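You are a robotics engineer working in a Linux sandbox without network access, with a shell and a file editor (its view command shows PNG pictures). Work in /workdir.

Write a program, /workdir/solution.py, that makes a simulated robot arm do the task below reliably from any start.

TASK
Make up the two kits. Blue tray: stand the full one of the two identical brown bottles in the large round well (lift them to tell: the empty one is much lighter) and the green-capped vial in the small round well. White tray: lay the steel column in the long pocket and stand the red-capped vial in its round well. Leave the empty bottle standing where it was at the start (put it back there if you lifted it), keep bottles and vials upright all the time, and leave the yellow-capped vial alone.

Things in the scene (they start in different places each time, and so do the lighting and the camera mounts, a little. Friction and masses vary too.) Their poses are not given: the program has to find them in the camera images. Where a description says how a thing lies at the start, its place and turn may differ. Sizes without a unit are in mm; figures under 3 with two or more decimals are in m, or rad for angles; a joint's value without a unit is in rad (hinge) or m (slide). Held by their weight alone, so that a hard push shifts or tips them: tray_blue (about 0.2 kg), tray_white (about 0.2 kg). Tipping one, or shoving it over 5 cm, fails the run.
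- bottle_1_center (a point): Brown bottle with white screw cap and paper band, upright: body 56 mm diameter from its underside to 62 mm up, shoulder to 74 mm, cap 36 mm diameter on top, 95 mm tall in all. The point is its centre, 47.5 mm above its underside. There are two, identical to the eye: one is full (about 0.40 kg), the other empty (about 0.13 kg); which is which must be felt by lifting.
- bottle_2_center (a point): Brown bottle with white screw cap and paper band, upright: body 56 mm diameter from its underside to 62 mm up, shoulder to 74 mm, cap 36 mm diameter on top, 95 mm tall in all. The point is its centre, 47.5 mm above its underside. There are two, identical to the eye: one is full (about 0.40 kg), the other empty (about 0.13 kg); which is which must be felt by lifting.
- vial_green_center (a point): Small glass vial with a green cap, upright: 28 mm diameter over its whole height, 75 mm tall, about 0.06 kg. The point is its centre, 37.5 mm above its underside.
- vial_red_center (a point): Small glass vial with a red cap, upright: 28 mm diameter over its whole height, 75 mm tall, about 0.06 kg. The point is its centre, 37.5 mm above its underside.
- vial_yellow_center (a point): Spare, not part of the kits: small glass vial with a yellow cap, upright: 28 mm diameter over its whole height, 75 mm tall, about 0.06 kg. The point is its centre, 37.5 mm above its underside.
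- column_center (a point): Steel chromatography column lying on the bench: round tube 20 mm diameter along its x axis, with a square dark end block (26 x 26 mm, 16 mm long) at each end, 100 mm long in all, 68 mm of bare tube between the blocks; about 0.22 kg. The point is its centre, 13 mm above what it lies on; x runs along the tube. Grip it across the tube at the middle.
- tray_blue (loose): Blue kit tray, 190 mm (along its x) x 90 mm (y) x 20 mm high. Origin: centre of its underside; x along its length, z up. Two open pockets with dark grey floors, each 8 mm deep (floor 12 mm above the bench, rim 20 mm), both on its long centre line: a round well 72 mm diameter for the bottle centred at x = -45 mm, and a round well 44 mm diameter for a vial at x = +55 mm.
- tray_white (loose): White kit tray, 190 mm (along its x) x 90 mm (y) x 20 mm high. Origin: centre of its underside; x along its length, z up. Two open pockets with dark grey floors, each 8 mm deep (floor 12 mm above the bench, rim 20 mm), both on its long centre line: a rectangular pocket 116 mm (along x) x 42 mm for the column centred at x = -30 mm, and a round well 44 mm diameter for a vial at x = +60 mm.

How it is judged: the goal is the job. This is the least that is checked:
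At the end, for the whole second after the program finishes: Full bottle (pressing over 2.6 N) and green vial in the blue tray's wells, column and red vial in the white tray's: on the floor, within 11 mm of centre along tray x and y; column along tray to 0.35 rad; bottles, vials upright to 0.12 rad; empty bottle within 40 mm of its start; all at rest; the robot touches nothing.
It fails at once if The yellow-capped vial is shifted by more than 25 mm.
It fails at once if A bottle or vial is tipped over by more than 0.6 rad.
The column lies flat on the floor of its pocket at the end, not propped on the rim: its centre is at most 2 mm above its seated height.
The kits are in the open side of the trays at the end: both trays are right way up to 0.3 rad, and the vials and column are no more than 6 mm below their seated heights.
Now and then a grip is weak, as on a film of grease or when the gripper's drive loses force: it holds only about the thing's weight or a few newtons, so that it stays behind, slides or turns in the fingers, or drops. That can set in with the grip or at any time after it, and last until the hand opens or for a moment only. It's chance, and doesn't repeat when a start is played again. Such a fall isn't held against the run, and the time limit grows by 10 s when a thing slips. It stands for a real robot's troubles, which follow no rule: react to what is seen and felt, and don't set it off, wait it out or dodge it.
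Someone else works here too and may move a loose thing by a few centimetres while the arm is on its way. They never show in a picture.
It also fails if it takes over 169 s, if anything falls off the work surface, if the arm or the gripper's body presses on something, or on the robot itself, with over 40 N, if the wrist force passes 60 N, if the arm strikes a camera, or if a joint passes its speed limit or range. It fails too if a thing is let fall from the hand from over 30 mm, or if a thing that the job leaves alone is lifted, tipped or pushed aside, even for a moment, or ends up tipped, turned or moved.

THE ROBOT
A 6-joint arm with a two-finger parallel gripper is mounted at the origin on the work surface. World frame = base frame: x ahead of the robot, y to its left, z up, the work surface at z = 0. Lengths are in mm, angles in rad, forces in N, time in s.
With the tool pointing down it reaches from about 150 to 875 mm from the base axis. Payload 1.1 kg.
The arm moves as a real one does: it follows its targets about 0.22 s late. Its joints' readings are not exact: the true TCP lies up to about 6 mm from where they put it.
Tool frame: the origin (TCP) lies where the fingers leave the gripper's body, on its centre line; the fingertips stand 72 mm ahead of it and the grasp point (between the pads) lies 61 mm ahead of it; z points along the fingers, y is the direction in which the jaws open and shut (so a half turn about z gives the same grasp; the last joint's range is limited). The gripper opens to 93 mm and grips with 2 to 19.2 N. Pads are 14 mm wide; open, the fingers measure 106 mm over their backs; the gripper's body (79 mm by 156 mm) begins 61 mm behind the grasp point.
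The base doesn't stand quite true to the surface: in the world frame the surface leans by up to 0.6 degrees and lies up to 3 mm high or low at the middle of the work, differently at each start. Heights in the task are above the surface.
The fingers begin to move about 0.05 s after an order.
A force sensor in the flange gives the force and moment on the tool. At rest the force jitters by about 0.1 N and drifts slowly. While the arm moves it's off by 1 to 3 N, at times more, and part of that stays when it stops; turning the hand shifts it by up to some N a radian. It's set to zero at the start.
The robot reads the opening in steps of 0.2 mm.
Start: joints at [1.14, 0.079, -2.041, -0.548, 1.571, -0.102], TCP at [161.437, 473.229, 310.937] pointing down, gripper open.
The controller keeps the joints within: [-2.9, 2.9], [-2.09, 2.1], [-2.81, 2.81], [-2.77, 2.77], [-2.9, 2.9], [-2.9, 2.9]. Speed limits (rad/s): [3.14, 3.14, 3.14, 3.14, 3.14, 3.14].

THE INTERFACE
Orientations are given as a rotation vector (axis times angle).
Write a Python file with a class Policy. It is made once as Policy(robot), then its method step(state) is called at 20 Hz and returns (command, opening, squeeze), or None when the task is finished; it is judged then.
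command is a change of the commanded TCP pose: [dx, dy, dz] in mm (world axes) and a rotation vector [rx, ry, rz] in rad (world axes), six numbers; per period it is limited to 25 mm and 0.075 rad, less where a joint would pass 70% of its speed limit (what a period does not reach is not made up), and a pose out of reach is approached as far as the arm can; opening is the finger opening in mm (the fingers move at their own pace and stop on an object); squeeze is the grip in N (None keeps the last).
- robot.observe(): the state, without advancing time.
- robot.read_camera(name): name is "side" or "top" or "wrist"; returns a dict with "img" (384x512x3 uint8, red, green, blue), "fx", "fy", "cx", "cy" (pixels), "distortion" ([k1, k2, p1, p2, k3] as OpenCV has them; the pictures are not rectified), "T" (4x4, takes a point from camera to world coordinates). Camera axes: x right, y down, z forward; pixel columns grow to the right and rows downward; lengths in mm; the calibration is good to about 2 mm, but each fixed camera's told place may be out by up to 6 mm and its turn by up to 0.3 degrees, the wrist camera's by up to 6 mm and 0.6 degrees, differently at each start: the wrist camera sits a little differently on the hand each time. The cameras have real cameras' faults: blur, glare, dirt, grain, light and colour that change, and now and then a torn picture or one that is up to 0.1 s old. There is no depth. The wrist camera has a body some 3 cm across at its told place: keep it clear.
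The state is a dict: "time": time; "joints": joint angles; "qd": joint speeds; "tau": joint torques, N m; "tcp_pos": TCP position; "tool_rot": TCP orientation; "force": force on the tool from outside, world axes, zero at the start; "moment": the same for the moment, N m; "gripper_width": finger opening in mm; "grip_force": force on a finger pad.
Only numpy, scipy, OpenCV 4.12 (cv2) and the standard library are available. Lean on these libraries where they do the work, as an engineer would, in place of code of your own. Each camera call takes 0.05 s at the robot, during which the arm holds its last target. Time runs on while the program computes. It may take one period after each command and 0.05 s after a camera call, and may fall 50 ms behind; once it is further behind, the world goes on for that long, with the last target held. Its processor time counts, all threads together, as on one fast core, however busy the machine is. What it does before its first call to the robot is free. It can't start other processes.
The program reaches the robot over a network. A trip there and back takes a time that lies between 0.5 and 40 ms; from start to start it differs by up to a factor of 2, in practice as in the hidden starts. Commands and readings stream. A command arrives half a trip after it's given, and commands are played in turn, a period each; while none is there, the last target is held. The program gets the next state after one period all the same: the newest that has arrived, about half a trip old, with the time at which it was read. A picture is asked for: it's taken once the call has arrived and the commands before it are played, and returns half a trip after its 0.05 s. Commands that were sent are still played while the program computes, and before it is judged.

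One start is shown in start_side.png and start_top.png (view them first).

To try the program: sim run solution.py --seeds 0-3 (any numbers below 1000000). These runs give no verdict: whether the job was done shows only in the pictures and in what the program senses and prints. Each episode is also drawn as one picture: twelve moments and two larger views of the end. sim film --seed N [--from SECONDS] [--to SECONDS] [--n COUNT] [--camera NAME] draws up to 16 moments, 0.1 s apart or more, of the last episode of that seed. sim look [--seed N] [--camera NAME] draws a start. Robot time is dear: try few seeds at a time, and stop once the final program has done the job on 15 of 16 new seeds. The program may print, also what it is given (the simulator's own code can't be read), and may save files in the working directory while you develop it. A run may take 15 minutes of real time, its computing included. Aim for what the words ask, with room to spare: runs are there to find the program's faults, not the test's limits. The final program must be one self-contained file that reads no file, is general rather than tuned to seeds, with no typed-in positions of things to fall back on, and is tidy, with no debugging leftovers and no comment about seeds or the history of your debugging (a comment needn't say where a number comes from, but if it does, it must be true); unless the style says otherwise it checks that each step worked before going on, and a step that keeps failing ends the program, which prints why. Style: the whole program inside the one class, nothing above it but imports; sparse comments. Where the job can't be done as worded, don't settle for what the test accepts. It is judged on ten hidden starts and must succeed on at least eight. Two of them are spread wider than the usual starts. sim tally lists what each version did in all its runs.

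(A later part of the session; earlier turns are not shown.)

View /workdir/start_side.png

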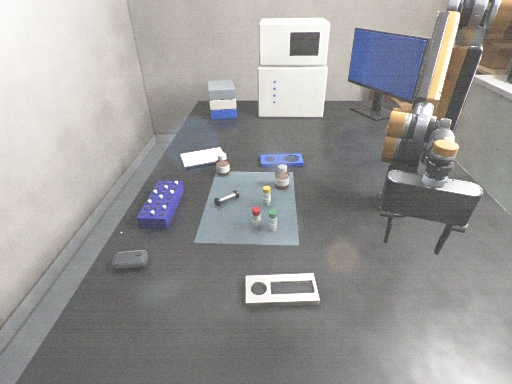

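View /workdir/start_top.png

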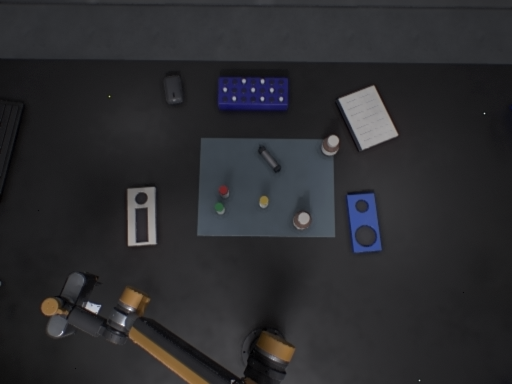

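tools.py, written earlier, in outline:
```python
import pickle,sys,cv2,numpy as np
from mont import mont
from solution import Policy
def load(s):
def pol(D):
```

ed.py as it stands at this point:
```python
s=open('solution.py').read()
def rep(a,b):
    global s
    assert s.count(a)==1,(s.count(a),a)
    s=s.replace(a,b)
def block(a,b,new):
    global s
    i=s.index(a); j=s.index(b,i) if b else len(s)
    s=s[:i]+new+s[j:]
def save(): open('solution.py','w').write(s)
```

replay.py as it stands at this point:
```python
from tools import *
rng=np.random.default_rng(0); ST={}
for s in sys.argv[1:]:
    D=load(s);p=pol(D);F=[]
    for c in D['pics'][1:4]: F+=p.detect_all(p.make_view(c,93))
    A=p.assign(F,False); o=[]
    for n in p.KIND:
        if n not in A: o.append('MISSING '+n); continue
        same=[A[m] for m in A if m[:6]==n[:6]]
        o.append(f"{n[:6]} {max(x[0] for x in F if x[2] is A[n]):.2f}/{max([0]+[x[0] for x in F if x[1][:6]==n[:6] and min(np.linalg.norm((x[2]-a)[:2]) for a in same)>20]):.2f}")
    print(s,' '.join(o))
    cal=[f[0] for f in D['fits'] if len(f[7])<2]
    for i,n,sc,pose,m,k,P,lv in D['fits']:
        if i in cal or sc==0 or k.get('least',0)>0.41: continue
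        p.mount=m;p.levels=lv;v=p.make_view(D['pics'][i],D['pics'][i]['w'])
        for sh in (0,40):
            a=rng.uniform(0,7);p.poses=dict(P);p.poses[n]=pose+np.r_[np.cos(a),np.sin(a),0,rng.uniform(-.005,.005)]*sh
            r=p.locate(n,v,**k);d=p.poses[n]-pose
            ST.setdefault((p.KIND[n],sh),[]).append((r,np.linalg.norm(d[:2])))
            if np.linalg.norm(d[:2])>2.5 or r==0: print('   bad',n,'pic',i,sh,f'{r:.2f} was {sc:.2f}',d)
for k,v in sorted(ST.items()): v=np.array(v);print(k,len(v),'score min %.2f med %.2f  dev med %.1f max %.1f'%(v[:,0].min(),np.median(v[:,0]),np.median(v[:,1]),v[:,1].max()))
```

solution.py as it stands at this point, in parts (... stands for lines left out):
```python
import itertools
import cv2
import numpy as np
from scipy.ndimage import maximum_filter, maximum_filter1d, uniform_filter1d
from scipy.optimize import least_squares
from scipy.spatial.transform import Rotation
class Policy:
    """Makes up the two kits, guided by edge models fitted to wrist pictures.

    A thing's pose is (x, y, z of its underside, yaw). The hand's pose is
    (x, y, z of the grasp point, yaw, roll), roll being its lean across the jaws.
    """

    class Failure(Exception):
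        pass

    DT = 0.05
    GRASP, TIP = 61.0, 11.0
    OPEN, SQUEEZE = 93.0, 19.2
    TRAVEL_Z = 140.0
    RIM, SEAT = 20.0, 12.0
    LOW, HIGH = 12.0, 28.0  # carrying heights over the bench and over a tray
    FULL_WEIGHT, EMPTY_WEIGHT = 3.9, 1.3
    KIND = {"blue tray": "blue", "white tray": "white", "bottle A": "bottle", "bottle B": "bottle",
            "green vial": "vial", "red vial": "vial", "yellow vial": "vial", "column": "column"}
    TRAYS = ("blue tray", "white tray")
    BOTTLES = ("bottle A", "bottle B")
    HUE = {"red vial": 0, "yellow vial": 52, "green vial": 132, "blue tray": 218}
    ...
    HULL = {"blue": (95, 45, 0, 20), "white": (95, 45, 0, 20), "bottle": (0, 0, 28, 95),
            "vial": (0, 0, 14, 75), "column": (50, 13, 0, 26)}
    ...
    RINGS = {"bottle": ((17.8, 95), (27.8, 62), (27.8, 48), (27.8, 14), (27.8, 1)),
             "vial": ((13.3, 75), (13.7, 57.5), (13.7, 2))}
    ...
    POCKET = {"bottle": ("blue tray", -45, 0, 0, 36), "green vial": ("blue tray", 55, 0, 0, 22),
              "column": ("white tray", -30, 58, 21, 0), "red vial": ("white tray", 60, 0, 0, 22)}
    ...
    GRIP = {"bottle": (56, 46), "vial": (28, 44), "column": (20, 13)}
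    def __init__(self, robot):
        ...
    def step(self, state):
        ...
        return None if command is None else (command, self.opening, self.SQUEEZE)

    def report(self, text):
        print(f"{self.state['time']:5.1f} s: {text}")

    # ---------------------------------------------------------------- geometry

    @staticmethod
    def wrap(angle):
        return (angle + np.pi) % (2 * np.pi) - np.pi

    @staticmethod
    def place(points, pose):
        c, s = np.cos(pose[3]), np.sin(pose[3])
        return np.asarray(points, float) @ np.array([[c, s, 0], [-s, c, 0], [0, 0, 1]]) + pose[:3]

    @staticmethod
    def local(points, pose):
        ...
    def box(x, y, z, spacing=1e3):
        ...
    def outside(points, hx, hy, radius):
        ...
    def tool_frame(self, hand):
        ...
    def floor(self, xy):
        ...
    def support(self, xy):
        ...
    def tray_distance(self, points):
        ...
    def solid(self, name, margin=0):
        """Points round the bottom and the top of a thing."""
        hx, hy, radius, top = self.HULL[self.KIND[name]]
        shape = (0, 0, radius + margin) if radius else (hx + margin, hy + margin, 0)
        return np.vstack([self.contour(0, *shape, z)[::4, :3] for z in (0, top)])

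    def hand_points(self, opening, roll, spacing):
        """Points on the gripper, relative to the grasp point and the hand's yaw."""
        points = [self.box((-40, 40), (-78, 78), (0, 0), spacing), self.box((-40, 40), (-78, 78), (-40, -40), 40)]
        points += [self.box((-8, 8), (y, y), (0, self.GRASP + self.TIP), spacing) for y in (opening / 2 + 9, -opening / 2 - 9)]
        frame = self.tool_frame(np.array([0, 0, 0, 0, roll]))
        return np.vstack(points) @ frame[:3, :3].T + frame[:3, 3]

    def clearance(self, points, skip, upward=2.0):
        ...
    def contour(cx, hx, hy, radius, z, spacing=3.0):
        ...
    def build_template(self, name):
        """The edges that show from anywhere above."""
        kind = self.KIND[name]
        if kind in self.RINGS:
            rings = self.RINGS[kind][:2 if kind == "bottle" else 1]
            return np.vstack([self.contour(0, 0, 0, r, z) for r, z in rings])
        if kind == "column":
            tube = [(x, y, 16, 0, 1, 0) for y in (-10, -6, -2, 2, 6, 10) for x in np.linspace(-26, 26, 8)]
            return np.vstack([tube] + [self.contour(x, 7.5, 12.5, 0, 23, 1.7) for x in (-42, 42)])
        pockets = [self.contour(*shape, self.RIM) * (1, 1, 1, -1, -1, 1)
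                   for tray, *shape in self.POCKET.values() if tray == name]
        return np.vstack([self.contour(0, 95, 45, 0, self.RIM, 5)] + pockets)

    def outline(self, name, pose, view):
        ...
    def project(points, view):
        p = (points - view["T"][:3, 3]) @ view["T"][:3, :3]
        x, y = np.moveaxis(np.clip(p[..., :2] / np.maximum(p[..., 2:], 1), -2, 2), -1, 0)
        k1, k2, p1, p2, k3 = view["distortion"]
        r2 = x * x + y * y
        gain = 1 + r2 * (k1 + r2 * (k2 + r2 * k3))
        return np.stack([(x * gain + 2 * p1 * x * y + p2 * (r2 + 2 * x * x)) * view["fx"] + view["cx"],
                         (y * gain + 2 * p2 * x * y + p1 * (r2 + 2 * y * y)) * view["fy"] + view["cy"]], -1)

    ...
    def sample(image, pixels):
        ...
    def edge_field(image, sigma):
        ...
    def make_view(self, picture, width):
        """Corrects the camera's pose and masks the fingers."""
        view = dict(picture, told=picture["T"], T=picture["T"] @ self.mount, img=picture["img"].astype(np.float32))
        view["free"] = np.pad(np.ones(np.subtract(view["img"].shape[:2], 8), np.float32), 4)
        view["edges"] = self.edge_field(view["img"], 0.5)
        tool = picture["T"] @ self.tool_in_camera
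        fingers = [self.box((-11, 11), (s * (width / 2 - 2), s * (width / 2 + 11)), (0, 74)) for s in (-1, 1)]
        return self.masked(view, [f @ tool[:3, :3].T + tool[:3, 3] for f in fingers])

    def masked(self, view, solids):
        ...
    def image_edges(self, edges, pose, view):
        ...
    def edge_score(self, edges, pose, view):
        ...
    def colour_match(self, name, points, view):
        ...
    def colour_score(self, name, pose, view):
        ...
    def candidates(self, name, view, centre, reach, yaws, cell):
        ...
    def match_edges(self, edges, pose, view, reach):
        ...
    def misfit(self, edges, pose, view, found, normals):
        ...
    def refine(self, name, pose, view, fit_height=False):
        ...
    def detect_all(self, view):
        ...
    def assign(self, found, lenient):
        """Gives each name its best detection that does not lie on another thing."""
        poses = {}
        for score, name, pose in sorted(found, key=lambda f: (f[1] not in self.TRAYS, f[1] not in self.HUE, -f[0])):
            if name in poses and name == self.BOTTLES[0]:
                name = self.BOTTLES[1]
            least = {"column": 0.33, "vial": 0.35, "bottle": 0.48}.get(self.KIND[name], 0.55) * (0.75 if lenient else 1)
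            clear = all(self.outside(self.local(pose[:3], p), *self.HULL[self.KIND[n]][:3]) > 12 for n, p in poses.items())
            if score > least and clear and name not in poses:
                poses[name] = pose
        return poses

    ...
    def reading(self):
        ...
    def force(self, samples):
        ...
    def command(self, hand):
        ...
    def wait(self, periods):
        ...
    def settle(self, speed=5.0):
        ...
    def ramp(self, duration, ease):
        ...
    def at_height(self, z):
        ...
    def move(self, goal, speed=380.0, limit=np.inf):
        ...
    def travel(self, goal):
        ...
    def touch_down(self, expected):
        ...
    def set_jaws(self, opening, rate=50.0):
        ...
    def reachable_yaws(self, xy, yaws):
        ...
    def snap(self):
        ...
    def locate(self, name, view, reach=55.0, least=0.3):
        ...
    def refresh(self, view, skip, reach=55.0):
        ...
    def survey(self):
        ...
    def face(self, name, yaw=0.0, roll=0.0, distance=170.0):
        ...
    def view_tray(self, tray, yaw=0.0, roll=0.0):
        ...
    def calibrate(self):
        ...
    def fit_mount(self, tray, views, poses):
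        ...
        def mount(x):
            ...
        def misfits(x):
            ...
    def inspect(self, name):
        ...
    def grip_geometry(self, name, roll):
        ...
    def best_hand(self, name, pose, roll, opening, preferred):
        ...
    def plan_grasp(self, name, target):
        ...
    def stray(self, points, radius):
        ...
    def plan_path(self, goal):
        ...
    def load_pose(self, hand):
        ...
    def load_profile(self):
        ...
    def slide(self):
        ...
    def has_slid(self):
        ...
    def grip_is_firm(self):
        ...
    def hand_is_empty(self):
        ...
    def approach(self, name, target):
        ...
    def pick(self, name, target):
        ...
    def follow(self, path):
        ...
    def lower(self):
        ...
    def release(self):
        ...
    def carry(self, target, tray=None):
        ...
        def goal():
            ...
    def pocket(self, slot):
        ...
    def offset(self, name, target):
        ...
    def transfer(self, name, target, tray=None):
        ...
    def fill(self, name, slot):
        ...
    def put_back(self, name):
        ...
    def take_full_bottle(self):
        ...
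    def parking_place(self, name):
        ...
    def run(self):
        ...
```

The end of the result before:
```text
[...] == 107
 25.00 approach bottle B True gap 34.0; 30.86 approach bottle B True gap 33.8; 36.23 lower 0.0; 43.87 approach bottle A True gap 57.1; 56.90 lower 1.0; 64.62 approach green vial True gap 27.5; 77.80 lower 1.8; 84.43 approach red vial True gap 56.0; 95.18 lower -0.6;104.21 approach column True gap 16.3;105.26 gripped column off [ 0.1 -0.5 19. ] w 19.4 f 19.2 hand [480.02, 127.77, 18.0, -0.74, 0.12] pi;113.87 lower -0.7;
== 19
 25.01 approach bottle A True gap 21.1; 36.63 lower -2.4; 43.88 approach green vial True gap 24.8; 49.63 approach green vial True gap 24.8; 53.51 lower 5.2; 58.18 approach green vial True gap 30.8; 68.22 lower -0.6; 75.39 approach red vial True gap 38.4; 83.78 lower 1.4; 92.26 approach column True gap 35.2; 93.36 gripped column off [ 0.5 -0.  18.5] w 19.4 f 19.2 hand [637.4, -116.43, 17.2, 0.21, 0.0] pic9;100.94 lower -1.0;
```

```bash
cd /workdir; python3 - <<'E'
from tools import *
for s in (104,105,107,19):
    L=load(s)['log'];F=np.array([l['force'] for l in L]);i=F[:,2].argmax();print(s,L[i]['time'],F[i], 'q range',np.array([l['joints'] for l in L]).min(0),np.array([l['joints'] for l in L]).max(0))
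E
python3 tools.py log 107 102.3 104.8 | awk 'NR%2'; sim film --seed 104 --from 44.5 --to 47.8 --n 12 --camera wrist
```

```bash
cd /workdir; cp $(ls -t pics/*.png | head -1) m.png; sed -n '/- motion/,$p' solution.py
```

View /workdir/m.png

```text
104 83.7 [-13.8  -1.1  13.8] q range [-0.7 -0.  -2.3 -1.2  1.2 -1. ] [ 1.1  0.9 -0.8  0.3  1.9  1.3]
105 86.6583 [-11.1  -4.1  12.4] q range [-1.1 -0.  -2.7 -1.4  1.2 -1. ] [ 1.1  0.8 -0.8  0.3  1.9  1.7]
107 103.7583 [-16.3  -0.4  20.4] q range [-1.  -0.  -2.3 -1.4  1.2 -1.2] [ 1.1  0.8 -0.8  0.3  1.9  1. ]
19 92.1083 [-8.3  1.2 12. ] q range [-0.9 -0.  -2.4 -1.3  1.2 -1. ] [ 1.1  0.8 -0.8  0.3  1.9  0.9]
102.31 [475.4 122.6  74.7] [480.  127.8  53.6] [-2.3  0.8  0.4] w 36.0 op 36.0 g 0.0
102.41 [475.4 122.5  68.3] [480.  127.8  44.6] [-3.1  1.1 -0.1] w 36.0 op 36.0 g 0.0
102.51 [475.3 122.5  60.3] [480.  127.8  35.7] [-3.   1.7  0.5] w 36.0 op 36.0 g 0.0
102.61 [474.9 122.5  51.5] [480.  127.8  27.2] [-2.7  1.3 -0.1] w 36.0 op 36.0 g 0.0
102.71 [474.4 122.4  42.5] [480.  127.8  21.2] [-2.9  1.1 -0.1] w 36.0 op 36.0 g 0.0
102.81 [474.6 122.4  34.2] [480.  127.8  18.3] [-3.3  1.   0.1] w 36.0 op 36.0 g 0.0
102.91 [474.8 122.4  27.1] [480.  127.8  17.9] [-2.1  0.6  0.3] w 36.0 op 36.0 g 0.0
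103.01 [474.9 122.5  22.2] [480.  127.8  17.9] [-3.   1.9  0.3] w 36.0 op 36.0 g 0.0
103.11 [475.  122.5  19.7] [480.  127.8  17.9] [-2.8  1.4  0.3] w 36.0 op 36.0 g 0.0
103.21 [475.1 122.5  18.8] [480.  127.8  17.9] [-2.4  1.4  0.5] w 36.0 op 36.0 g 0.0
103.31 [475.2 122.5  18.5] [480.  127.8  16.9] [-2.8  1.4  0.7] w 36.0 op 36.0 g 0.0
103.41 [475.3 122.5  18.2] [480.  127.8  15.9] [-2.7  1.4  0.8] w 36.0 op 36.0 g 0.0
103.51 [475.3 122.5  17.6] [480.  127.8  14.9] [-2.4  1.7  0.3] w 36.0 op 36.0 g 0.0
103.61 [475.2 122.5  16.7] [480.  127.8  13.9] [-3.2  1.3  2.1] w 36.0 op 36.0 g 1.0
103.71 [475.3 122.5  16.6] [480.  127.8  15.9] [-13.1  -0.3  16.1] w 36.0 op 36.0 g 7.8
103.81 [475.3 122.5  16.5] [480.  127.8  15.9] [-15.6  -0.5  19.9] w 36.2 op 36.0 g 9.6
103.91 [475.3 122.5  16.5] [480.  127.8  16. ] [-15.2  -0.5  19.6] w 36.2 op 36.0 g 9.6
104.01 [475.3 122.5  16.5] [480.  127.8  16.9] [-15.3  -0.2  20. ] w 36.2 op 36.0 g 9.6
104.11 [475.3 122.5  16.5] [480.  127.8  17.9] [-14.7  -0.5  19.4] w 36.2 op 36.0 g 9.4
104.21 [475.2 122.5  16.6] [480.  127.8  18. ] [-9.2  0.5 11. ] w 36.0 op 34.0 g 5.3
104.31 [475.1 122.3  16.6] [480.  127.8  18. ] [-7.1 -1.2  7.1] w 35.3 op 30.0 g 3.4
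104.41 [475.1 122.4  16.6] [480.  127.8  18. ] [-2.3  0.9 -0.2] w 31.7 op 26.0 g 0.0
104.51 [475.1 122.4  16.8] [480.  127.8  18. ] [-2.3  0.9 -0.1] w 27.9 op 26.0 g 0.0
104.61 [475.2 122.4  17.3] [480.  127.8  18. ] [-2.4  1.1 -0.2] w 26.2 op 24.3 g 0.0
104.71 [475.3 122.4  17.7] [480.  127.8  18. ] [-2.4  1.1 -0.1] w 25.4 op 21.0 g 0.0
picture: /workdir/pics/part_0_104.png
```

```text
    # ------------------------------------------------------------------ motion

    def reading(self):
        turn = Rotation.from_rotvec(self.state["tool_rot"])
        yaw, _, roll = turn.as_euler("ZYX")
        return np.r_[self.state["tcp_pos"] + turn.apply([0, 0, self.GRASP]), yaw, self.wrap(roll - np.pi)]

    def force(self, samples):
        return np.mean(self.forces[-samples:], axis=0)

    def command(self, hand):
        old, new = self.tool_frame(self.hand), self.tool_frame(hand)
        self.hand = np.array(hand, float)
        return np.r_[(new - old)[:3, 3], Rotation.from_matrix(new[:3, :3] @ old[:3, :3].T).as_rotvec()]

    def wait(self, periods):
        for _ in range(periods):
            yield np.zeros(6)

    def settle(self, speed=5.0):
        yield from self.wait(4)
        for _ in range(20):
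            before = self.reading()
            yield from self.wait(1)
            change = self.reading() - before
            if np.linalg.norm(np.r_[change[:3], 100 * self.wrap(change[3:])]) < speed * self.DT:
                return

    def ramp(self, duration, ease):
        """Progress per period of a move that would take `duration` at its top speed."""
        ease = min(ease, max(np.sqrt(ease * duration), 0.1))
        periods = int(np.ceil((max(duration, ease) + ease) / self.DT))
        t = (np.arange(periods) + 0.5) * self.DT
        speed = np.minimum(np.minimum(t, t[::-1]), ease)
        return np.cumsum(speed) / speed.sum()

    def at_height(self, z):
        return np.r_[self.hand[:2], z, self.hand[3:]]

    def move(self, goal, speed=380.0, limit=np.inf):
        """Straight move; backs off and returns False if the force changes by more than limit."""
        start, rest = self.hand, self.force(3)
        way = goal - start
        for share in self.ramp(max(np.linalg.norm(way[:3]) / speed, np.linalg.norm(way[3:]) / 1.25), 0.3):
            if np.linalg.norm(self.force(2) - rest) > limit:
                yield self.command(self.at_height(min(self.reading()[2] + 3, self.hand[2] + 20)))
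                yield from self.settle()
                return False
            yield self.command(start + share * way)
        return True

    def travel(self, goal):
        """Moves the empty hand above everything on the bench."""
        if self.hand[2] < self.TRAVEL_Z - 1:
            yield from self.move(self.at_height(self.TRAVEL_Z), 250)
        yield from self.move(np.array(goal, float))
        yield from self.settle()
        if np.linalg.norm((self.reading() - self.hand)[:3]) > 6:  # the controller cut the move short
            self.hand = self.reading()

    def touch_down(self, expected):
        """Goes down until the hand or its load bears; returns how far above the expected height that was."""
        rest = self.force(4)[2]
        while self.hand[2] > expected - 8 and self.force(2)[2] - rest < 3.5 and not self.hand_is_empty():
            speed = np.clip(4 * (self.hand[2] - expected - 3), 10, 30 if self.hand[2] < expected + 30 else 100)
            yield self.command(self.at_height(self.hand[2] - speed * self.DT))
        touch = self.reading()[2]
        yield self.command(self.at_height(max(self.hand[2], touch - 1.2)))
        yield from self.wait(4)
        return touch - expected

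    def set_jaws(self, opening, rate=50.0):
        for self.opening in np.linspace(self.opening, opening, int(abs(opening - self.opening) / rate / self.DT) + 2)[1:]:
            yield np.zeros(6)
        yield from self.wait(3)

    def reachable_yaws(self, xy, yaws):
        bearing = np.arctan2(xy[1], xy[0]) - 0.1
        return [bearing + turn for turn in self.wrap(np.asarray(yaws) - bearing) if abs(turn) < 2.0]

    # ------------------------------------------------------------- the scene

    def snap(self):
        return self.make_view(self.robot.read_camera("wrist"), self.state["gripper_width"])

    def locate(self, name, view, reach=55.0, least=0.3):
        """Finds a known thing near where it was last seen and stores its pose; returns the score, 0 if not found."""
        kind, tray, old = self.KIND[name], name in self.TRAYS, self.poses[name].copy()
        old[2] = self.floor(old) if tray else self.support(old)
        others = {n: p for n, p in self.poses.items() if n != name and n not in self.TRAYS}
        if kind not in self.RINGS:
            view = self.masked(view, [self.place(self.solid(n, 2), p) for n, p in others.items()])
        fits = [self.refine(name, old, view)]
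        if fits[0][0] < 0.7:
            turns = np.zeros(1) if kind in self.RINGS else np.arange(-7, 8) * 0.05 if tray else np.arange(-16, 16) * 0.1
            for pose in self.candidates(name, view, old, (reach, reach), old[3] + turns, 3.0 if tray else 1.5):
                if tray or all(np.linalg.norm((pose - p)[:2]) > 20 for p in others.values()):
                    fits.append(self.refine(name, pose, view))
        score, pose = max(fits, key=lambda fit: fit[0] - 0.002 * np.linalg.norm((fit[1] - old)[:2]))
        rise = 0 if tray else self.support(pose) - pose[2]
        if abs(rise) > 4:
            ray = view["T"][:3, 3] - pose[:3] - (0, 0, self.HULL[kind][3])
            score, pose = self.refine(name, pose + np.r_[ray * rise / ray[2], 0], view)
        if score < (least if np.linalg.norm((pose - old)[:2]) < 8 else max(least, 0.4)):
            return 0.0
        self.poses[name] = pose
        return score

    def refresh(self, view, skip, reach=55.0):
        """Updates the other things in the picture, in case someone has moved them."""
        for name, pose in list(self.poses.items()):
            if name not in skip and self.outline(name, pose, view)[1] > 0.6:
                self.locate(name, view, reach, least=0.42 if name == "column" else 0.5)

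    def survey(self):
        """Scans the bench in front of the arm, in further rows if something is still missing."""
        found, views = [], []
        for row, (x, z) in enumerate(((650, 530), (580, 430), (730, 400))):
            for side in np.array([1, 0, -1]) * (-1) ** row:
                yield from self.travel((x, 220 * side, z, 0, 0.15 * side))
                views.append(self.snap())
                found += self.detect_all(views[-1])
            poses = self.assign(found, lenient=row > 0)
            if len(poses) == len(self.KIND):
                self.poses = poses
                return views
        raise self.Failure("could not find: " + ", ".join(set(self.KIND) - set(poses)))

    def face(self, name, yaw=0.0, roll=0.0, distance=170.0):
        """Centres a thing in the wrist picture."""
        hand = np.r_[self.poses[name][:2], self.RIM, yaw, roll]
        hand[:3] -= self.tool_frame(hand)[:3, :3] @ (45 - distance / 4, 0, distance)
        yield from self.travel(hand)

    def view_tray(self, tray, yaw=0.0, roll=0.0):
        """A close view of a tray, and its pose with the height taken from its size in the picture."""
        for attempt, lean in enumerate((0, 0.15, -0.15)):
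            yield from self.face(tray, yaw, roll + lean)
            view = self.snap()
            if self.locate(tray, view, reach=70):
                score, pose = max((self.refine(tray, self.poses[tray] + (0, 0, dz, 0), view, fit_height=True)
                                   for dz in (-5, 5)), key=lambda fit: fit[0])
                if score > 0.5 - 0.1 * attempt:
                    return view, pose
        raise self.Failure(f"lost sight of the {tray}")

    def calibrate(self):
        """Finds how the camera sits on the hand from several views of a tray, then the bench's height."""
        near, far = sorted(self.TRAYS, key=lambda t: np.linalg.norm((self.poses[t] - self.hand[:4])[:2]))
        bearing = np.arctan2(self.poses[near][1], self.poses[near][0])
        stances = [(bearing + 0.9, 0.0), (bearing + 0.2, 0.35), (bearing - 0.7, 0.0), (bearing, -0.35)]
        for _ in range(3):
            sights = []
            for stance in stances:
                sights.append((yield from self.view_tray(near, *stance)))
            if self.fit_mount(near, *zip(*sights)):
                break
            self.report("the calibration views disagree; taking them again")
        else:
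            raise self.Failure("could not calibrate the wrist camera")
        _, self.poses[far] = yield from self.view_tray(far)
        self.levels[far] = self.poses[far][:3].copy()

    def fit_mount(self, tray, views, poses):
        """Solves for the camera's shift and turn (x[:6]), the tray's lean (x[6:8]) and its pose (x[8:])."""
        def mount(x):
            frame = np.eye(4)
            frame[:3, :3], frame[:3, 3] = Rotation.from_rotvec(x[3:6] / 700).as_matrix(), x[:3]
            return frame

        def misfits(x):
            lean = Rotation.from_rotvec(np.r_[x[6:8], 0] / 300)
            return np.concatenate([self.misfit(lean.apply(e[:, :3]), x[8:], dict(v, T=v["told"] @ mount(x)), *m)
                                   for v, e, m in zip(views, edges, matches)])

        edges = [self.outline(tray, p, v)[0] for p, v in zip(poses, views)]
        matches = [self.match_edges(e, p, v, 3) for e, p, v in zip(edges, poses, views)]
        fit = least_squares(lambda x: np.r_[misfits(x), np.tile(0.1 * x[:8], 20)], np.r_[np.zeros(8), poses[-1]],
                            loss="soft_l1", x_scale="jac", max_nfev=40)
        if np.percentile(np.abs(misfits(fit.x)), 85) > 2.0 or np.abs(fit.x[:6]).max() > 12:
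            return False
        self.mount, self.poses[tray], self.levels[tray] = mount(fit.x), fit.x[8:], fit.x[8:11].copy()
        return True

    def inspect(self, name):
        """Looks for a thing from above, from higher up if it is not where it was."""
        yaw = min(self.reachable_yaws(self.poses[name], self.hand[3] * np.array([1, 0.5, 0])), key=lambda a: abs(a - self.hand[3]))
        for distance, roll in ((170, 0), (300, 0.2), (420, -0.2)):
            yield from self.face(name, yaw, roll, distance)
            view = self.snap()
            self.refresh(view, [name])
            if self.locate(name, view, reach=distance / 3):
                return
        raise self.Failure(f"lost sight of the {name}; it may have fallen over")

    # ---------------------------------------------------------------- planning

    def grip_geometry(self, name, roll):
        """Grasp point relative to the thing, in the hand's yaw frame, and the opening to come in with."""
        width, height = self.GRIP[self.KIND[name]]
        if name != "column":
            return np.array([0, 0, height]), width + 20
        back = 2.5 + 11 * abs(roll)  # a leaning hand grips nearer its tips, to keep the lower one off the bench
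        return np.array([0, -back * np.sin(roll), height + back * np.cos(roll)]), width + 20 - 33 * abs(roll)

    def best_hand(self, name, pose, roll, opening, preferred):
        """Hand pose round a thing at `pose` that keeps clear of the rest: (merit, gap, hand)."""
        offset = self.grip_geometry(name, roll)[0]
        points = self.hand_points(opening, roll, 8) + offset
        yaws = pose[3] + np.array([0, np.pi]) if name == "column" else preferred + np.arange(24) * np.pi / 12
        skip = [name, *self.TRAYS] if self.tray_distance(pose[:3]) < 0 else [name]
        options = [(-np.inf, -np.inf, None)]
        for yaw in self.reachable_yaws(pose, yaws):
            frame = np.r_[pose[:3], yaw]
            gap = self.clearance(self.place(points, frame), skip)
            options.append((min(gap, 16) - 1.5 * abs(yaw - preferred), gap, np.r_[self.place(offset, frame), yaw, roll]))
        return max(options, key=lambda option: option[0])

    def plan_grasp(self, name, target):
        """Chooses a grasp with room both here and at the target: (gap, hand, opening)."""
        pose, width = self.poses[name], self.GRIP[self.KIND[name]][0]
        way = target[:2] - pose[:2]
        # Jaws along the way of travel: the pads then push the load rather than drag it.
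        preferred = np.clip(np.arctan(-way[0] / (way[1] + np.copysign(30, way[1]))), -0.6, 0.6)
        plans = []
        for roll in (0, 0.12, -0.12, 0.22, -0.22, 0.32, -0.32) if name == "column" else (0,):
            for opening in {self.grip_geometry(name, roll)[1], width + 10}:
                _, here, hand = self.best_hand(name, pose, roll, opening, preferred)
                gap = min(here, self.best_hand(name, target, roll, width + 12, hand[3])[1])
                plans.append((min(gap, 12) - 15 * abs(roll) + 0.1 * opening, gap, hand, opening))
        return max(plans, key=lambda plan: plan[0])[1:]

    def stray(self, points, radius):
        """How far a load would stick out of the ground between the base and the things, into unknown clutter."""
        directions = self.contour(0, 0, 0, 1, 0)[::3, :2].T
        known = np.array([(p[0] - dx, p[1]) for p in self.homes.values() for dx in (0, 80)])
        return np.maximum((points[..., :2] @ directions - (known @ directions).max(axis=0)).max(axis=-1) + radius - 50, 0)

    def plan_path(self, goal):
        """A low, smooth path round the other things for the hand and its load."""
        name, start = self.held["name"], self.hand
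        rng = np.random.default_rng(0)
        t = np.linspace(0, 1, 28)[:, None]
        length = np.linalg.norm((goal - start)[:2])
        load = self.solid(name) - self.held["offset"]
        points = np.vstack([self.hand_points(self.state["gripper_width"], start[4], 27), load[:len(load) // 2]])
        radius = np.linalg.norm(load[:, :2], axis=1).max()
        for count, spread in ((1, 0), (80, 0.3 * length + 20), (300, 0.5 * length + 150)):
            paths = np.repeat((start + t * (goal - start))[None], count, axis=0)
            bends = rng.normal(0, spread, (2, count, 1, 2)) * rng.uniform(0.1, 1, (count, 1, 1))
            paths[..., :2] += 3 * t * (1 - t) * ((1 - t) * bends[0] + t * bends[1])
            begin = rng.uniform(0, 0.6, (count, 1)) * (count > 1)
            paths[..., 3] = start[3] + (goal - start)[3] * np.clip((t.T - begin) / np.minimum(0.6, 0.9 - begin), 0, 1)
            high = (self.tray_distance(paths[..., :3]) < radius + 25) | (name == "column")
            high = uniform_filter1d(maximum_filter1d(high.astype(float), 5, mode="nearest"), 5, mode="nearest")
            floors = self.floor(start) + t.T * (self.floor(goal) - self.floor(start))
            paths[..., 2] = floors + self.LOW + (self.HIGH - self.LOW) * high + self.held["offset"][2]
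            turned = np.exp(1j * paths[..., 3:4]) * (points[:, 0] + 1j * points[:, 1])
            swept = np.stack([turned.real, turned.imag, np.broadcast_to(points[:, 2], turned.shape)], -1)
            gaps = self.clearance(swept + paths[..., None, :3], [name], upward=7.0)
            lengths = np.linalg.norm(np.diff(paths[..., :2], axis=1), axis=2).sum(axis=1)
            stray = self.stray(paths, radius).max(axis=1)
            crowding = np.maximum(45 - gaps, 0)
            cost = lengths + 0.5 * crowding.max(axis=1) ** 2 + 6 * crowding.mean(axis=1) + 20 * stray
            best = cost.argmin()
            if gaps[best].min() > (45 if count == 1 else min(28, gaps[best, [0, -1]].min() - 2)):
                break
        if gaps[best].min() < min(6, gaps[best, [0, -1]].min() - 2):
            self.report("no way round at bench level; going over the top")
            paths[best, :, 2] = floors + 120 + self.held["offset"][2]
        return paths[best]

    # ---------------------------------------------------------------- handling

    def load_pose(self, hand):
        return np.r_[self.place(-self.held["offset"], hand), hand[3]]

    def load_profile(self):
        """Colour changes up the near side of the held bottle or vial, per half millimetre."""
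        picture = self.robot.read_camera("wrist")
        view = dict(picture, T=self.tool_frame(np.zeros(5)) @ np.linalg.inv(self.tool_in_camera) @ self.mount)
        radius = self.HULL[self.KIND[self.held["name"]]][2]
        angle, z = np.meshgrid(np.linspace(-0.4, 0.4, 15), np.arange(-3, 74, 0.5))
        strip = np.dstack([radius * np.cos(angle), radius * np.sin(angle), z]) - self.held["offset"]
        pixels = np.clip(self.project(strip, view), 0, np.subtract(picture["img"].shape[1::-1], 1))
        colours = self.sample(picture["img"].astype(np.float32), pixels).mean(axis=1)
        change = np.linalg.norm(colours[2:] - colours[:-2], axis=1)
        return uniform_filter1d(change / (change + 15), 3)

    def slide(self):
        """How far a bottle or vial has sunk in the fingers; NaN if it no longer looks as it did."""
        if self.held["name"] == "column":
            return 0.0
        profile = self.load_profile()
        match = np.max([cv2.matchTemplate(np.pad(profile, 60, "median")[None], known[None], cv2.TM_CCOEFF_NORMED)[0]
                        for known in self.held["profiles"]], axis=0)
        match[56:65] += 0.1
        if match.max() < 0.5:
            return np.nan
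        if match.argmax() == 60:
            self.held["profiles"][1:] = [profile]  # follows the changing light
        return (60 - match.argmax()) / 2

    def has_slid(self):
        return not any(abs(self.slide()) < 3 for _ in range(2))

    def grip_is_firm(self):
        width = self.GRIP[self.KIND[self.held["name"]]][0]
        return abs(self.state["gripper_width"] - width) < 3.5 and self.state["grip_force"] > 0.4 * self.SQUEEZE

    def hand_is_empty(self):
        return self.state["gripper_width"] < 10

    def approach(self, name, target):
        """Brings the open jaws round a thing, looking again on the way down."""
        for height in (self.TRAVEL_Z, self.HULL[self.KIND[name]][3] + 25 + 30 * (name == "column")):
            for _ in range(3):
                before = self.poses[name]
                gap, hand, opening = self.plan_grasp(name, target())
                if height == self.TRAVEL_Z:
                    self.opening = self.OPEN
                    yield from self.travel(np.r_[hand[:2], height, hand[3:]])
                elif gap < 1:
                    return False
                else:
                    yield from self.move(np.r_[hand[:2], before[2] + height, hand[3:]], 200)
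                    yield from self.settle()
                view = self.snap()
                if not self.locate(name, view):
                    return False
                if height == self.TRAVEL_Z:
                    self.refresh(view, [name])
                if np.linalg.norm((self.poses[name] - before) * (1, 1, 0, 40)) < 12:
                    break
                if height != self.TRAVEL_Z:
                    return False
            gap, hand, self.opening = self.plan_grasp(name, target())
            yield from self.move(np.r_[hand[:2], self.hand[2], hand[3:]], 80)
        if name == "column":  # it lies low, so find the depth by touching what it lies on
            surface = self.floor(hand) + self.RIM * (self.tray_distance(hand[:3]) < 25)
            hand[2] = surface + self.TIP * np.cos(hand[4]) + (self.opening / 2 + 4) * np.sin(abs(hand[4])) + 5
        if gap < 1 or not (yield from self.move(hand, 90, limit=8)):
            return False
        yield from self.settle()
        if name == "column":
            yield from self.touch_down(hand[2] - 5)
            yield from self.move(self.at_height(self.hand[2] + 2.5 - 3 * abs(hand[4])), 30)
        return True

    def pick(self, name, target):
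        """Grips a thing and lifts it clear; returns its weight."""
        width = self.GRIP[self.KIND[name]][0]
        for _ in range(6):
            if (yield from self.approach(name, target)):
                yield from self.set_jaws(width + 6)
                empty_hand = self.force(6)[2]
                yield from self.set_jaws(width - 4, 35)
                self.opening = 0.0
                yield from self.wait(4)
                here = self.reading()
                offset = -self.local(self.poses[name][:3], here)
                offset[1] = self.grip_geometry(name, self.hand[4])[0][1]
                self.held = {"name": name, "offset": offset}
                if self.grip_is_firm():
                    self.held["profiles"] = [self.load_profile()]
                    # The force reading depends on the last direction of motion, so come to rest downwards again.
                    for rise in (self.LOW + 8, -10) if name in self.BOTTLES else (self.LOW,):
                        yield from self.move(self.at_height(self.hand[2] + rise), 50)
                        yield from self.settle(15)
                        if not self.grip_is_firm() or self.has_slid():
                            break
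                    else:
                        yield from self.wait(8 if name in self.BOTTLES else 0)
                        if self.grip_is_firm() and not self.has_slid():
                            return empty_hand - self.force(8)[2]
                    yield from self.lower()
                self.report(f"the {name} did not stay in the grip")
                yield from self.release()
            else:
                self.report(f"could not get the jaws round the {name}")
                yield from self.inspect(name)
        raise self.Failure(f"could not pick up the {name}")

    def follow(self, path):
        """Carries the load along a path; stops and returns False if it slips."""
        name = self.held["name"]
        radius = self.HULL[self.KIND[name]][2]
        if abs(path[0, 2] - self.hand[2]) > 3:
            yield from self.move(path[0], 80)
        steps = np.diff(path, axis=0)
        speeds = np.interp(self.tray_distance(path[1:, :3]) - radius, (10, 50), (70, 150))
        times = np.r_[0, np.cumsum(np.maximum(np.linalg.norm(steps[:, :3], axis=1) / speeds, np.abs(steps[:, 3])) + 1e-4)]
        for i, share in enumerate(self.ramp(times[-1], 0.4)):
            here, look = self.reading(), i % 4 == 3
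            if self.tray_distance(here[:3]) > radius:
                slipped = not self.grip_is_firm() or look and self.has_slid()
            else:  # a load that has only sunk onto the tray's top is safer slid on to its well than let go
                slipped = self.hand_is_empty() or look and all(self.slide() > 13 for _ in range(2))
            if slipped:
                halt = (here + self.hand) / 2
                halt = halt if self.tray_distance(halt[:3]) > radius + 3 else here
                yield self.command(np.r_[halt[:2], self.hand[2:]])
                yield from self.settle(20)
                return False
            yield self.command(np.array([np.interp(share * times[-1], times, axis) for axis in path.T]))
        yield from self.settle()
        return not self.hand_is_empty()

    def lower(self):
        return (yield from self.touch_down(self.support(self.load_pose(self.hand)) + self.held["offset"][2]))

    def release(self):
        name = self.held["name"]
        self.poses[name], self.held = self.load_pose(self.reading()), None
        width = self.GRIP[self.KIND[name]][0]
        self.opening = self.state["gripper_width"] - 1
        yield from self.set_jaws(width + (7 if name == "column" else 12), 35)
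        yield from self.move(self.at_height(self.TRAVEL_Z), 200)

    def carry(self, target, tray=None):
        """Takes the load to target() and lets go; returns whether it was felt to seat there."""
        name = self.held["name"]

        def goal():
            pose = target()
            hand = self.best_hand(name, pose, self.hand[4], self.state["gripper_width"] + 12, self.hand[3])[2]
            return np.r_[self.place(self.held["offset"], np.r_[pose[:2], self.floor(pose) + self.HIGH, hand[3]]), hand[3:]]

        arrived = met_rim = False
        for _ in range(5):
            if np.linalg.norm((goal() - self.hand)[:2]) > 8 and not (yield from self.follow(self.plan_path(goal()))):
                self.report(f"the {name} slipped on the way")
                break
            if tray:
                self.poses[name] = self.load_pose(self.reading())
                if not any(self.locate(tray, self.snap(), least=0.4) for _ in range(2)):
                    self.report(f"the {tray} does not show past the load; going by its last place")
            shift = goal() - self.reading()
            if np.linalg.norm(shift[:2]) > 10:
                continue
            yield from self.move(self.hand + shift * (1, 1, 0, name == "column", 0), 40)
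            yield from self.wait(2)
            early = yield from self.lower()
            arrived = not tray or early < 5 or early - self.slide() < 5
            if arrived or met_rim or not self.grip_is_firm():
                break
            met_rim = True
            self.report(f"the {name} touched down too early")
            yield from self.move(self.at_height(goal()[2]), 40)
            yield from self.settle()
        if not arrived:
            yield from self.lower()
        yield from self.release()
        return arrived

    # -------------------------------------------------------------------- task

    def pocket(self, slot):
        tray, cx = self.POCKET[slot][:2]
        return np.r_[self.place((cx, 0, self.SEAT), self.poses[tray]), self.poses[tray][3]]

    def offset(self, name, target):
        """The larger of a thing's errors along and across its place; for the column, at its ends."""
        along, across, _ = np.abs(self.local(self.poses[name][:3], target))
        return max(along, across + self.HULL[self.KIND[name]][0] * abs(np.sin(self.poses[name][3] - target[3])))

    def transfer(self, name, target, tray=None):
        """Moves a thing until it is seen at target(); if it was not felt to seat, it must be well clear of the rim."""
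        for _ in range(5):
            if not self.held:
                yield from self.pick(name, target)
            seated = yield from self.carry(target, tray)
            if self.offset(name, target()) < 40:
                yield from self.inspect(name)
                if self.offset(name, target()) < (8.5 if seated else 6):
                    self.report(f"{name} in place, {self.offset(name, target()):.1f} mm off")
                    return
                self.report(f"the {name} is not where it should be")
        raise self.Failure(f"could not put the {name} in its place")

    def fill(self, name, slot):
        yield from self.transfer(name, lambda: self.pocket(slot), self.POCKET[slot][0])

    def put_back(self, name):
        yield from self.transfer(name, lambda: self.homes[name])

    def take_full_bottle(self):
        """Weighs the bottles in turn and ends up holding the full one; returns (full, empty)."""
        name, other = sorted(self.BOTTLES, key=lambda b: np.linalg.norm((self.poses[b] - self.hand[:4])[:2]))
        middle = (self.FULL_WEIGHT + self.EMPTY_WEIGHT) / 2
        for _ in range(4):
            weight = self.weights[name] = yield from self.pick(name, lambda: self.pocket("bottle"))
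            self.report(f"{name} weighs {weight:.1f} N")
            if weight > middle + 0.5 or weight > max(middle - 0.3, self.weights.get(other, np.inf) + 1.2):
                return name, other
            yield from self.put_back(name)
            name, other = other, name
        raise self.Failure("could not tell the bottles apart by weight")

    def parking_place(self, name):
        """The nearest free spot for a bottle that is out of the way of the column and its pocket."""
        known = np.array([p[:2] for p in self.homes.values()])
        spots = self.box(*zip(known.min(0) - (50, 0), known.max(0)), (0, 0), 15)
        room = np.minimum(self.clearance(spots[:, None], [name]) - 65, -self.stray(spots, 50))
        for pose in (self.poses["column"], self.pocket("column")):
            room = np.minimum(room, self.outside(self.local(spots, pose), 40, 78, 45))
        spot = spots[np.argmax(20 * np.minimum(room, 0) - np.linalg.norm(spots - self.poses[name][:3], axis=1))]
        return np.r_[spot[:2], self.floor(spot), 0]

    def run(self):
        views = yield from self.survey()
        yield from self.calibrate()
        for view in views:
            self.refresh(dict(view, T=view["told"] @ self.mount), self.TRAYS, reach=20)
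        for name, pose in self.poses.items():
            pose[2] = self.floor(pose)
            self.homes[name] = pose.copy()
        full, empty = yield from self.take_full_bottle()
        jobs = {full: "bottle", "green vial": "green vial", "red vial": "red vial", "column": "column"}
        for name, slot in jobs.items():
            if name == "column" and self.plan_grasp(name, self.pocket(slot))[0] < 5:
                spot = self.parking_place(empty)
                if np.linalg.norm((spot - self.poses[empty])[:2]) > 15:
                    yield from self.transfer(empty, lambda: spot)
            yield from self.fill(name, slot)
        for _ in range(3):
            for name in ("white tray", empty, "blue tray"):
                yield from self.inspect(name)
                if name == empty and self.offset(empty, self.homes[empty]) > 15:
                    yield from self.put_back(empty)
            astray = [name for name, slot in jobs.items() if self.offset(name, self.pocket(slot)) > 10]
            if not astray:
                self.report("both kits are made up")
                return
            for name in astray:
                yield from self.inspect(name)
                if self.offset(name, self.pocket(jobs[name])) > 8.5:
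                    yield from self.fill(name, jobs[name])
        raise self.Failure("not in place at the final check: " + ", ".join(astray))
```

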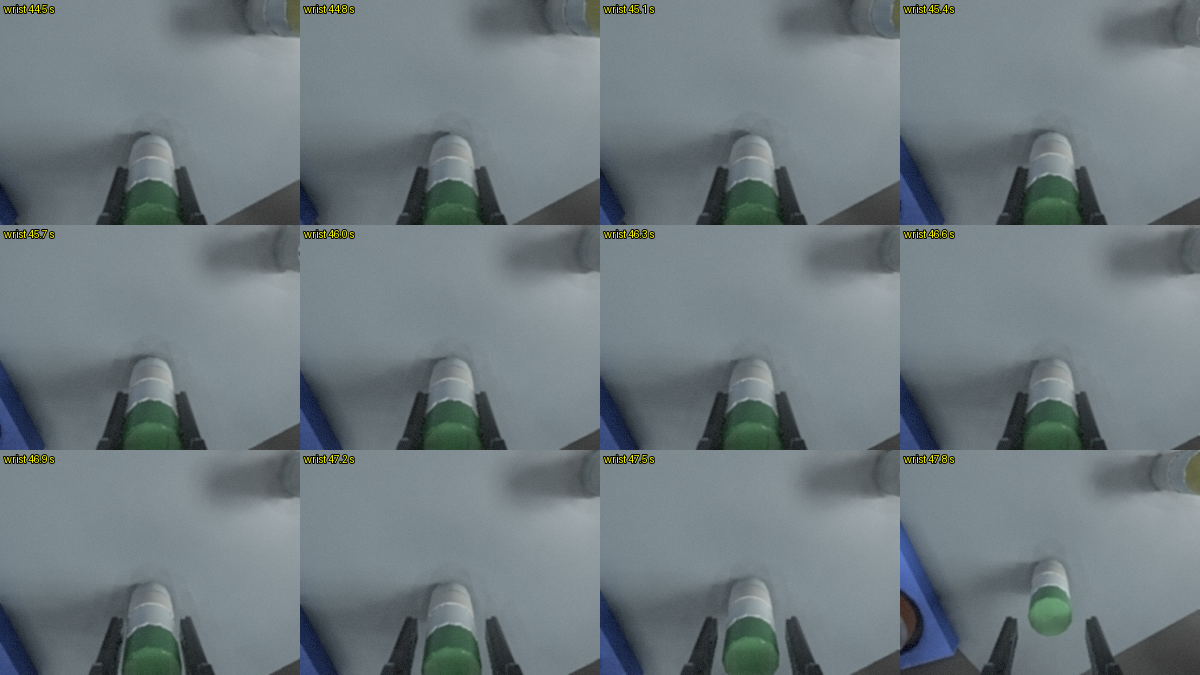

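```bash
cd /workdir; python3 - <<'E'
import ed,re
from ed import *
rep("def touch_down(self, expected):","def touch_down(self, expected, creep=10.0, back_off=-1.2):")
rep("expected - 3), 10, 30 if","expected - 3), creep, 30 if")
rep("touch - 1.2)","touch + back_off)")
rep('''            yield from self.touch_down(hand[2] - 5)
            yield from self.move(self.at_height(self.hand[2] + 2.5 - 3 * abs(hand[4])), 30)
''','''            yield from self.touch_down(hand[2] - 5, creep=6.0, back_off=1.5 - 3 * abs(hand[4]))
            yield from self.wait(4)
''')
rep("gap, hand, opening = self.plan_grasp(name, target())","gap, hand, _ = self.plan_grasp(name, target())")
rep("weight > middle + 0.5","weight > middle + 0.3")
rep('''                return name, other
''','''                return name, other
            if self.offset(name, self.homes[name]) < 12:  # the close look is the more exact
                self.homes[name] = self.poses[name].copy()
''')
rep('''                yield from self.inspect(name)
                if name == empty and''','''                if name == empty or self.state["time"] < self.TIME_LIMIT - 14:
                    yield from self.inspect(name)
                if name == empty and''')
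rep("    DT = 0.05\n","    DT, TIME_LIMIT = 0.05, 169.0\n")
rep('''    class Failure(Exception):
        pass

''','')
block("        x, y = np.moveaxis(np.clip(p[..., :2]","    @staticmethod\n    def sample",'''        ray = np.clip(p[..., :2] / np.maximum(p[..., 2:], 1), -2, 2)
        return ray * (view["fx"], view["fy"]) + (view["cx"], view["cy"])

    @staticmethod
    def undistorted(picture):
        matrix = np.array([[picture["fx"], 0, picture["cx"]], [0, picture["fy"], picture["cy"]], [0, 0, 1]])
        return cv2.undistort(picture["img"], matrix, np.asarray(picture["distortion"])).astype(np.float32)

''')
rep('''img=picture["img"].astype(np.float32))''','''img=self.undistorted(picture))''')
rep('''np.ones(np.subtract(view["img"].shape[:2], 8), np.float32), 4)''','''np.ones(np.subtract(view["img"].shape[:2], 12), np.float32), 6)''')
rep('''0, np.subtract(picture["img"].shape[1::-1], 1))
        colours = self.sample(picture["img"].astype(np.float32), pixels)''','''0, np.subtract(picture["img"].shape[1::-1], 4))
        colours = self.sample(self.undistorted(picture), pixels)''')
rep('''        yaw = min(self.reachable_yaws(self.poses[name], self.hand[3] * np.array([1, 0.5, 0])), key=lambda a: abs(a - self.hand[3]))
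''','''        yaw = self.reachable_yaws(self.poses[name], self.hand[3] * np.array([1, 0.5, 0]))[0]
''')
rep('''        for self.opening in np.linspace(self.opening, opening, int(abs(opening - self.opening) / rate / self.DT) + 2)[1:]:
            yield np.zeros(6)
''','''        periods = int(abs(opening - self.opening) / rate / self.DT) + 1
        for width in np.linspace(self.opening, opening, periods + 1)[1:]:
            self.opening = width
            yield np.zeros(6)
''')
rep('''        points += [self.box((-8, 8), (y, y), (0, self.GRASP + self.TIP), spacing) for y in (opening / 2 + 9, -opening / 2 - 9)]
''','''        back = opening / 2 + 9
        points += [self.box((-8, 8), (y, y), (0, self.GRASP + self.TIP), spacing) for y in (back, -back)]
''')
rep('''        times = np.r_[0, np.cumsum(np.maximum(np.linalg.norm(steps[:, :3], axis=1) / speeds, np.abs(steps[:, 3])) + 1e-4)]
''','''        durations = np.maximum(np.linalg.norm(steps[:, :3], axis=1) / speeds, np.abs(steps[:, 3]))
        times = np.r_[0, np.cumsum(durations + 1e-4)]
''')
rep('''> 12 for n, p in poses.items())''','''> 12
                        for n, p in poses.items())''')
for d in ("The edges that show from anywhere above.","Corrects the camera's pose and masks the fingers.","Points round the bottom and the top of a thing.","Moves the empty hand above everything on the bench.","Centres a thing in the wrist picture.","Gives each name its best detection that does not lie on another thing.","Brings the open jaws round a thing, looking again on the way down.","Looks for a thing from above, from higher up if it is not where it was.","Scans the bench in front of the arm, in further rows if something is still missing."):
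    rep(f'        """{d}"""\n','')
ed.s=re.sub(r"    # -{10,} .*\n\n","",ed.s).replace("self.Failure","RuntimeError")
save()
E
awk 'length>120' solution.py; wc -l solution.py; python3 replay.py 0 35 103 107; sim run solution.py --seeds 200-203 | tee final1.txt | grep -v printed
```

```text
            options.append((min(gap, 16) - 1.5 * abs(yaw - preferred), gap, np.r_[self.place(offset, frame), yaw, roll]))
        return np.maximum((points[..., :2] @ directions - (known @ directions).max(axis=0)).max(axis=-1) + radius - 50, 0)
            return np.r_[self.place(self.held["offset"], np.r_[pose[:2], self.floor(pose) + self.HIGH, hand[3]]), hand[3:]]
905 solution.py
0 blue t 0.83/0.28 white  0.79/0.46 bottle 0.64/0.30 bottle 0.58/0.30 green  0.68/0.00 red vi 0.74/0.06 yellow 0.59/0.00 column 0.56/0.18
   bad bottle B pic 27 40 0.00 was 0.52 [30.7 25.7  0.   0.2]
35 blue t 0.77/0.33 white  0.85/0.42 bottle 0.62/0.37 bottle 0.57/0.37 green  0.64/0.00 red vi 0.69/0.21 yellow 0.69/0.00 column 0.49/0.20
   bad blue tray pic 47 40 0.00 was 0.51 [36.4 16.7  0.  -0.1]
103 blue t 0.92/0.38 white  0.84/0.36 bottle 0.79/0.48 bottle 0.77/0.48 green  0.43/0.00 red vi 0.79/0.08 yellow 0.78/0.00 column 0.57/0.33
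107 blue t 0.90/0.38 white  0.91/0.30 bottle 0.72/0.33 bottle 0.66/0.33 green  0.61/0.00 red vi 0.74/0.00 yellow 0.76/0.00 column 0.55/0.22
('blue', 0) 9 score min 0.53 med 0.78  dev med 0.0 max 0.0
('blue', 40) 9 score min 0.00 med 0.78  dev med 0.0 max 40.0
('bottle', 0) 40 score min 0.54 med 0.71  dev med 0.0 max 0.3
('bottle', 40) 40 score min 0.00 med 0.71  dev med 0.1 max 40.0
('column', 0) 11 score min 0.52 med 0.70  dev med 0.2 max 1.1
('column', 40) 11 score min 0.52 med 0.70  dev med 0.2 max 1.1
('vial', 0) 24 score min 0.57 med 0.75  dev med 0.0 max 0.3
('vial', 40) 24 score min 0.59 med 0.75  dev med 0.1 max 0.3
('white', 0) 9 score min 0.68 med 0.81  dev med 0.0 max 0.1
('white', 40) 9 score min 0.68 med 0.81  dev med 0.1 max 0.1
seed 200: ran (94.06 s, 5.93 s of it while the program computed)
  peaks (forces smoothed over 0.04 s; joint_speed as a share of its limit): {'wrist_N': 17.81, 'joint_speed': 0.45}
     28.8 s: bottle A weighs 4.0 N
     38.1 s: bottle A in place, 0.6 mm off
     54.7 s: green vial in place, 1.0 mm off
     69.8 s: red vial in place, 1.1 mm off
     87.5 s: column in place, 1.9 mm off
     92.6 s: both kits are made up
seed 201: ran (112.64 s, 5.89 s of it while the program computed)
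  peaks (forces smoothed over 0.04 s; joint_speed as a share of its limit): {'wrist_N': 10.89, 'joint_speed': 0.44}
     27.6 s: bottle A weighs 1.0 N
     31.6 s: bottle A in place, 0.8 mm off
     40.9 s: the bottle B did not stay in the grip
     49.0 s: bottle B weighs 4.3 N
     59.3 s: bottle B in place, 0.7 mm off
     74.7 s: green vial in place, 0.1 mm off
     89.3 s: red vial in place, 0.1 mm off
    106.5 s: column in place, 0.7 mm off
    111.3 s: both kits are made up
seed 202: ran (107.11 s, 5.67 s of it while the program computed)
  peaks (forces smoothed over 0.04 s; joint_speed as a share of its limit): {'wrist_N': 10.87, 'joint_speed': 0.5}
     27.4 s: bottle B weighs 0.9 N
     31.5 s: bottle B in place, 1.2 mm off
     39.7 s: bottle A weighs 4.4 N
     51.3 s: bottle A in place, 1.0 mm off
     66.3 s: green vial in place, 0.9 mm off
     82.4 s: red vial in place, 0.7 mm off
    100.9 s: column in place, 1.4 mm off
    105.7 s: both kits are made up
seed 203: ran (109.12 s, 5.44 s of it while the program computed)
  peaks (forces smoothed over 0.04 s; joint_speed as a share of its limit): {'wrist_N': 12.15, 'joint_speed': 0.52}; upsets: ['bottle_1 was moved 23 mm at 24.6 s']
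     28.7 s: bottle B weighs 1.3 N
     32.8 s: bottle B in place, 1.4 mm off
     41.3 s: bottle A weighs 3.7 N
     52.5 s: bottle A in place, 0.8 mm off
     66.5 s: green vial in place, 0.7 mm off
     84.5 s: red vial in place, 0.6 mm off
    102.6 s: column in place, 1.2 mm off
    107.8 s: both kits are made up
seed 200 drawn, picture: /workdir/pics/film_31_200.png
seed 201 drawn, picture: /workdir/pics/film_31_201.png
seed 202 drawn, picture: /workdir/pics/film_31_202.png
seed 203 drawn, picture: /workdir/pics/film_31_203.png
4 run
```

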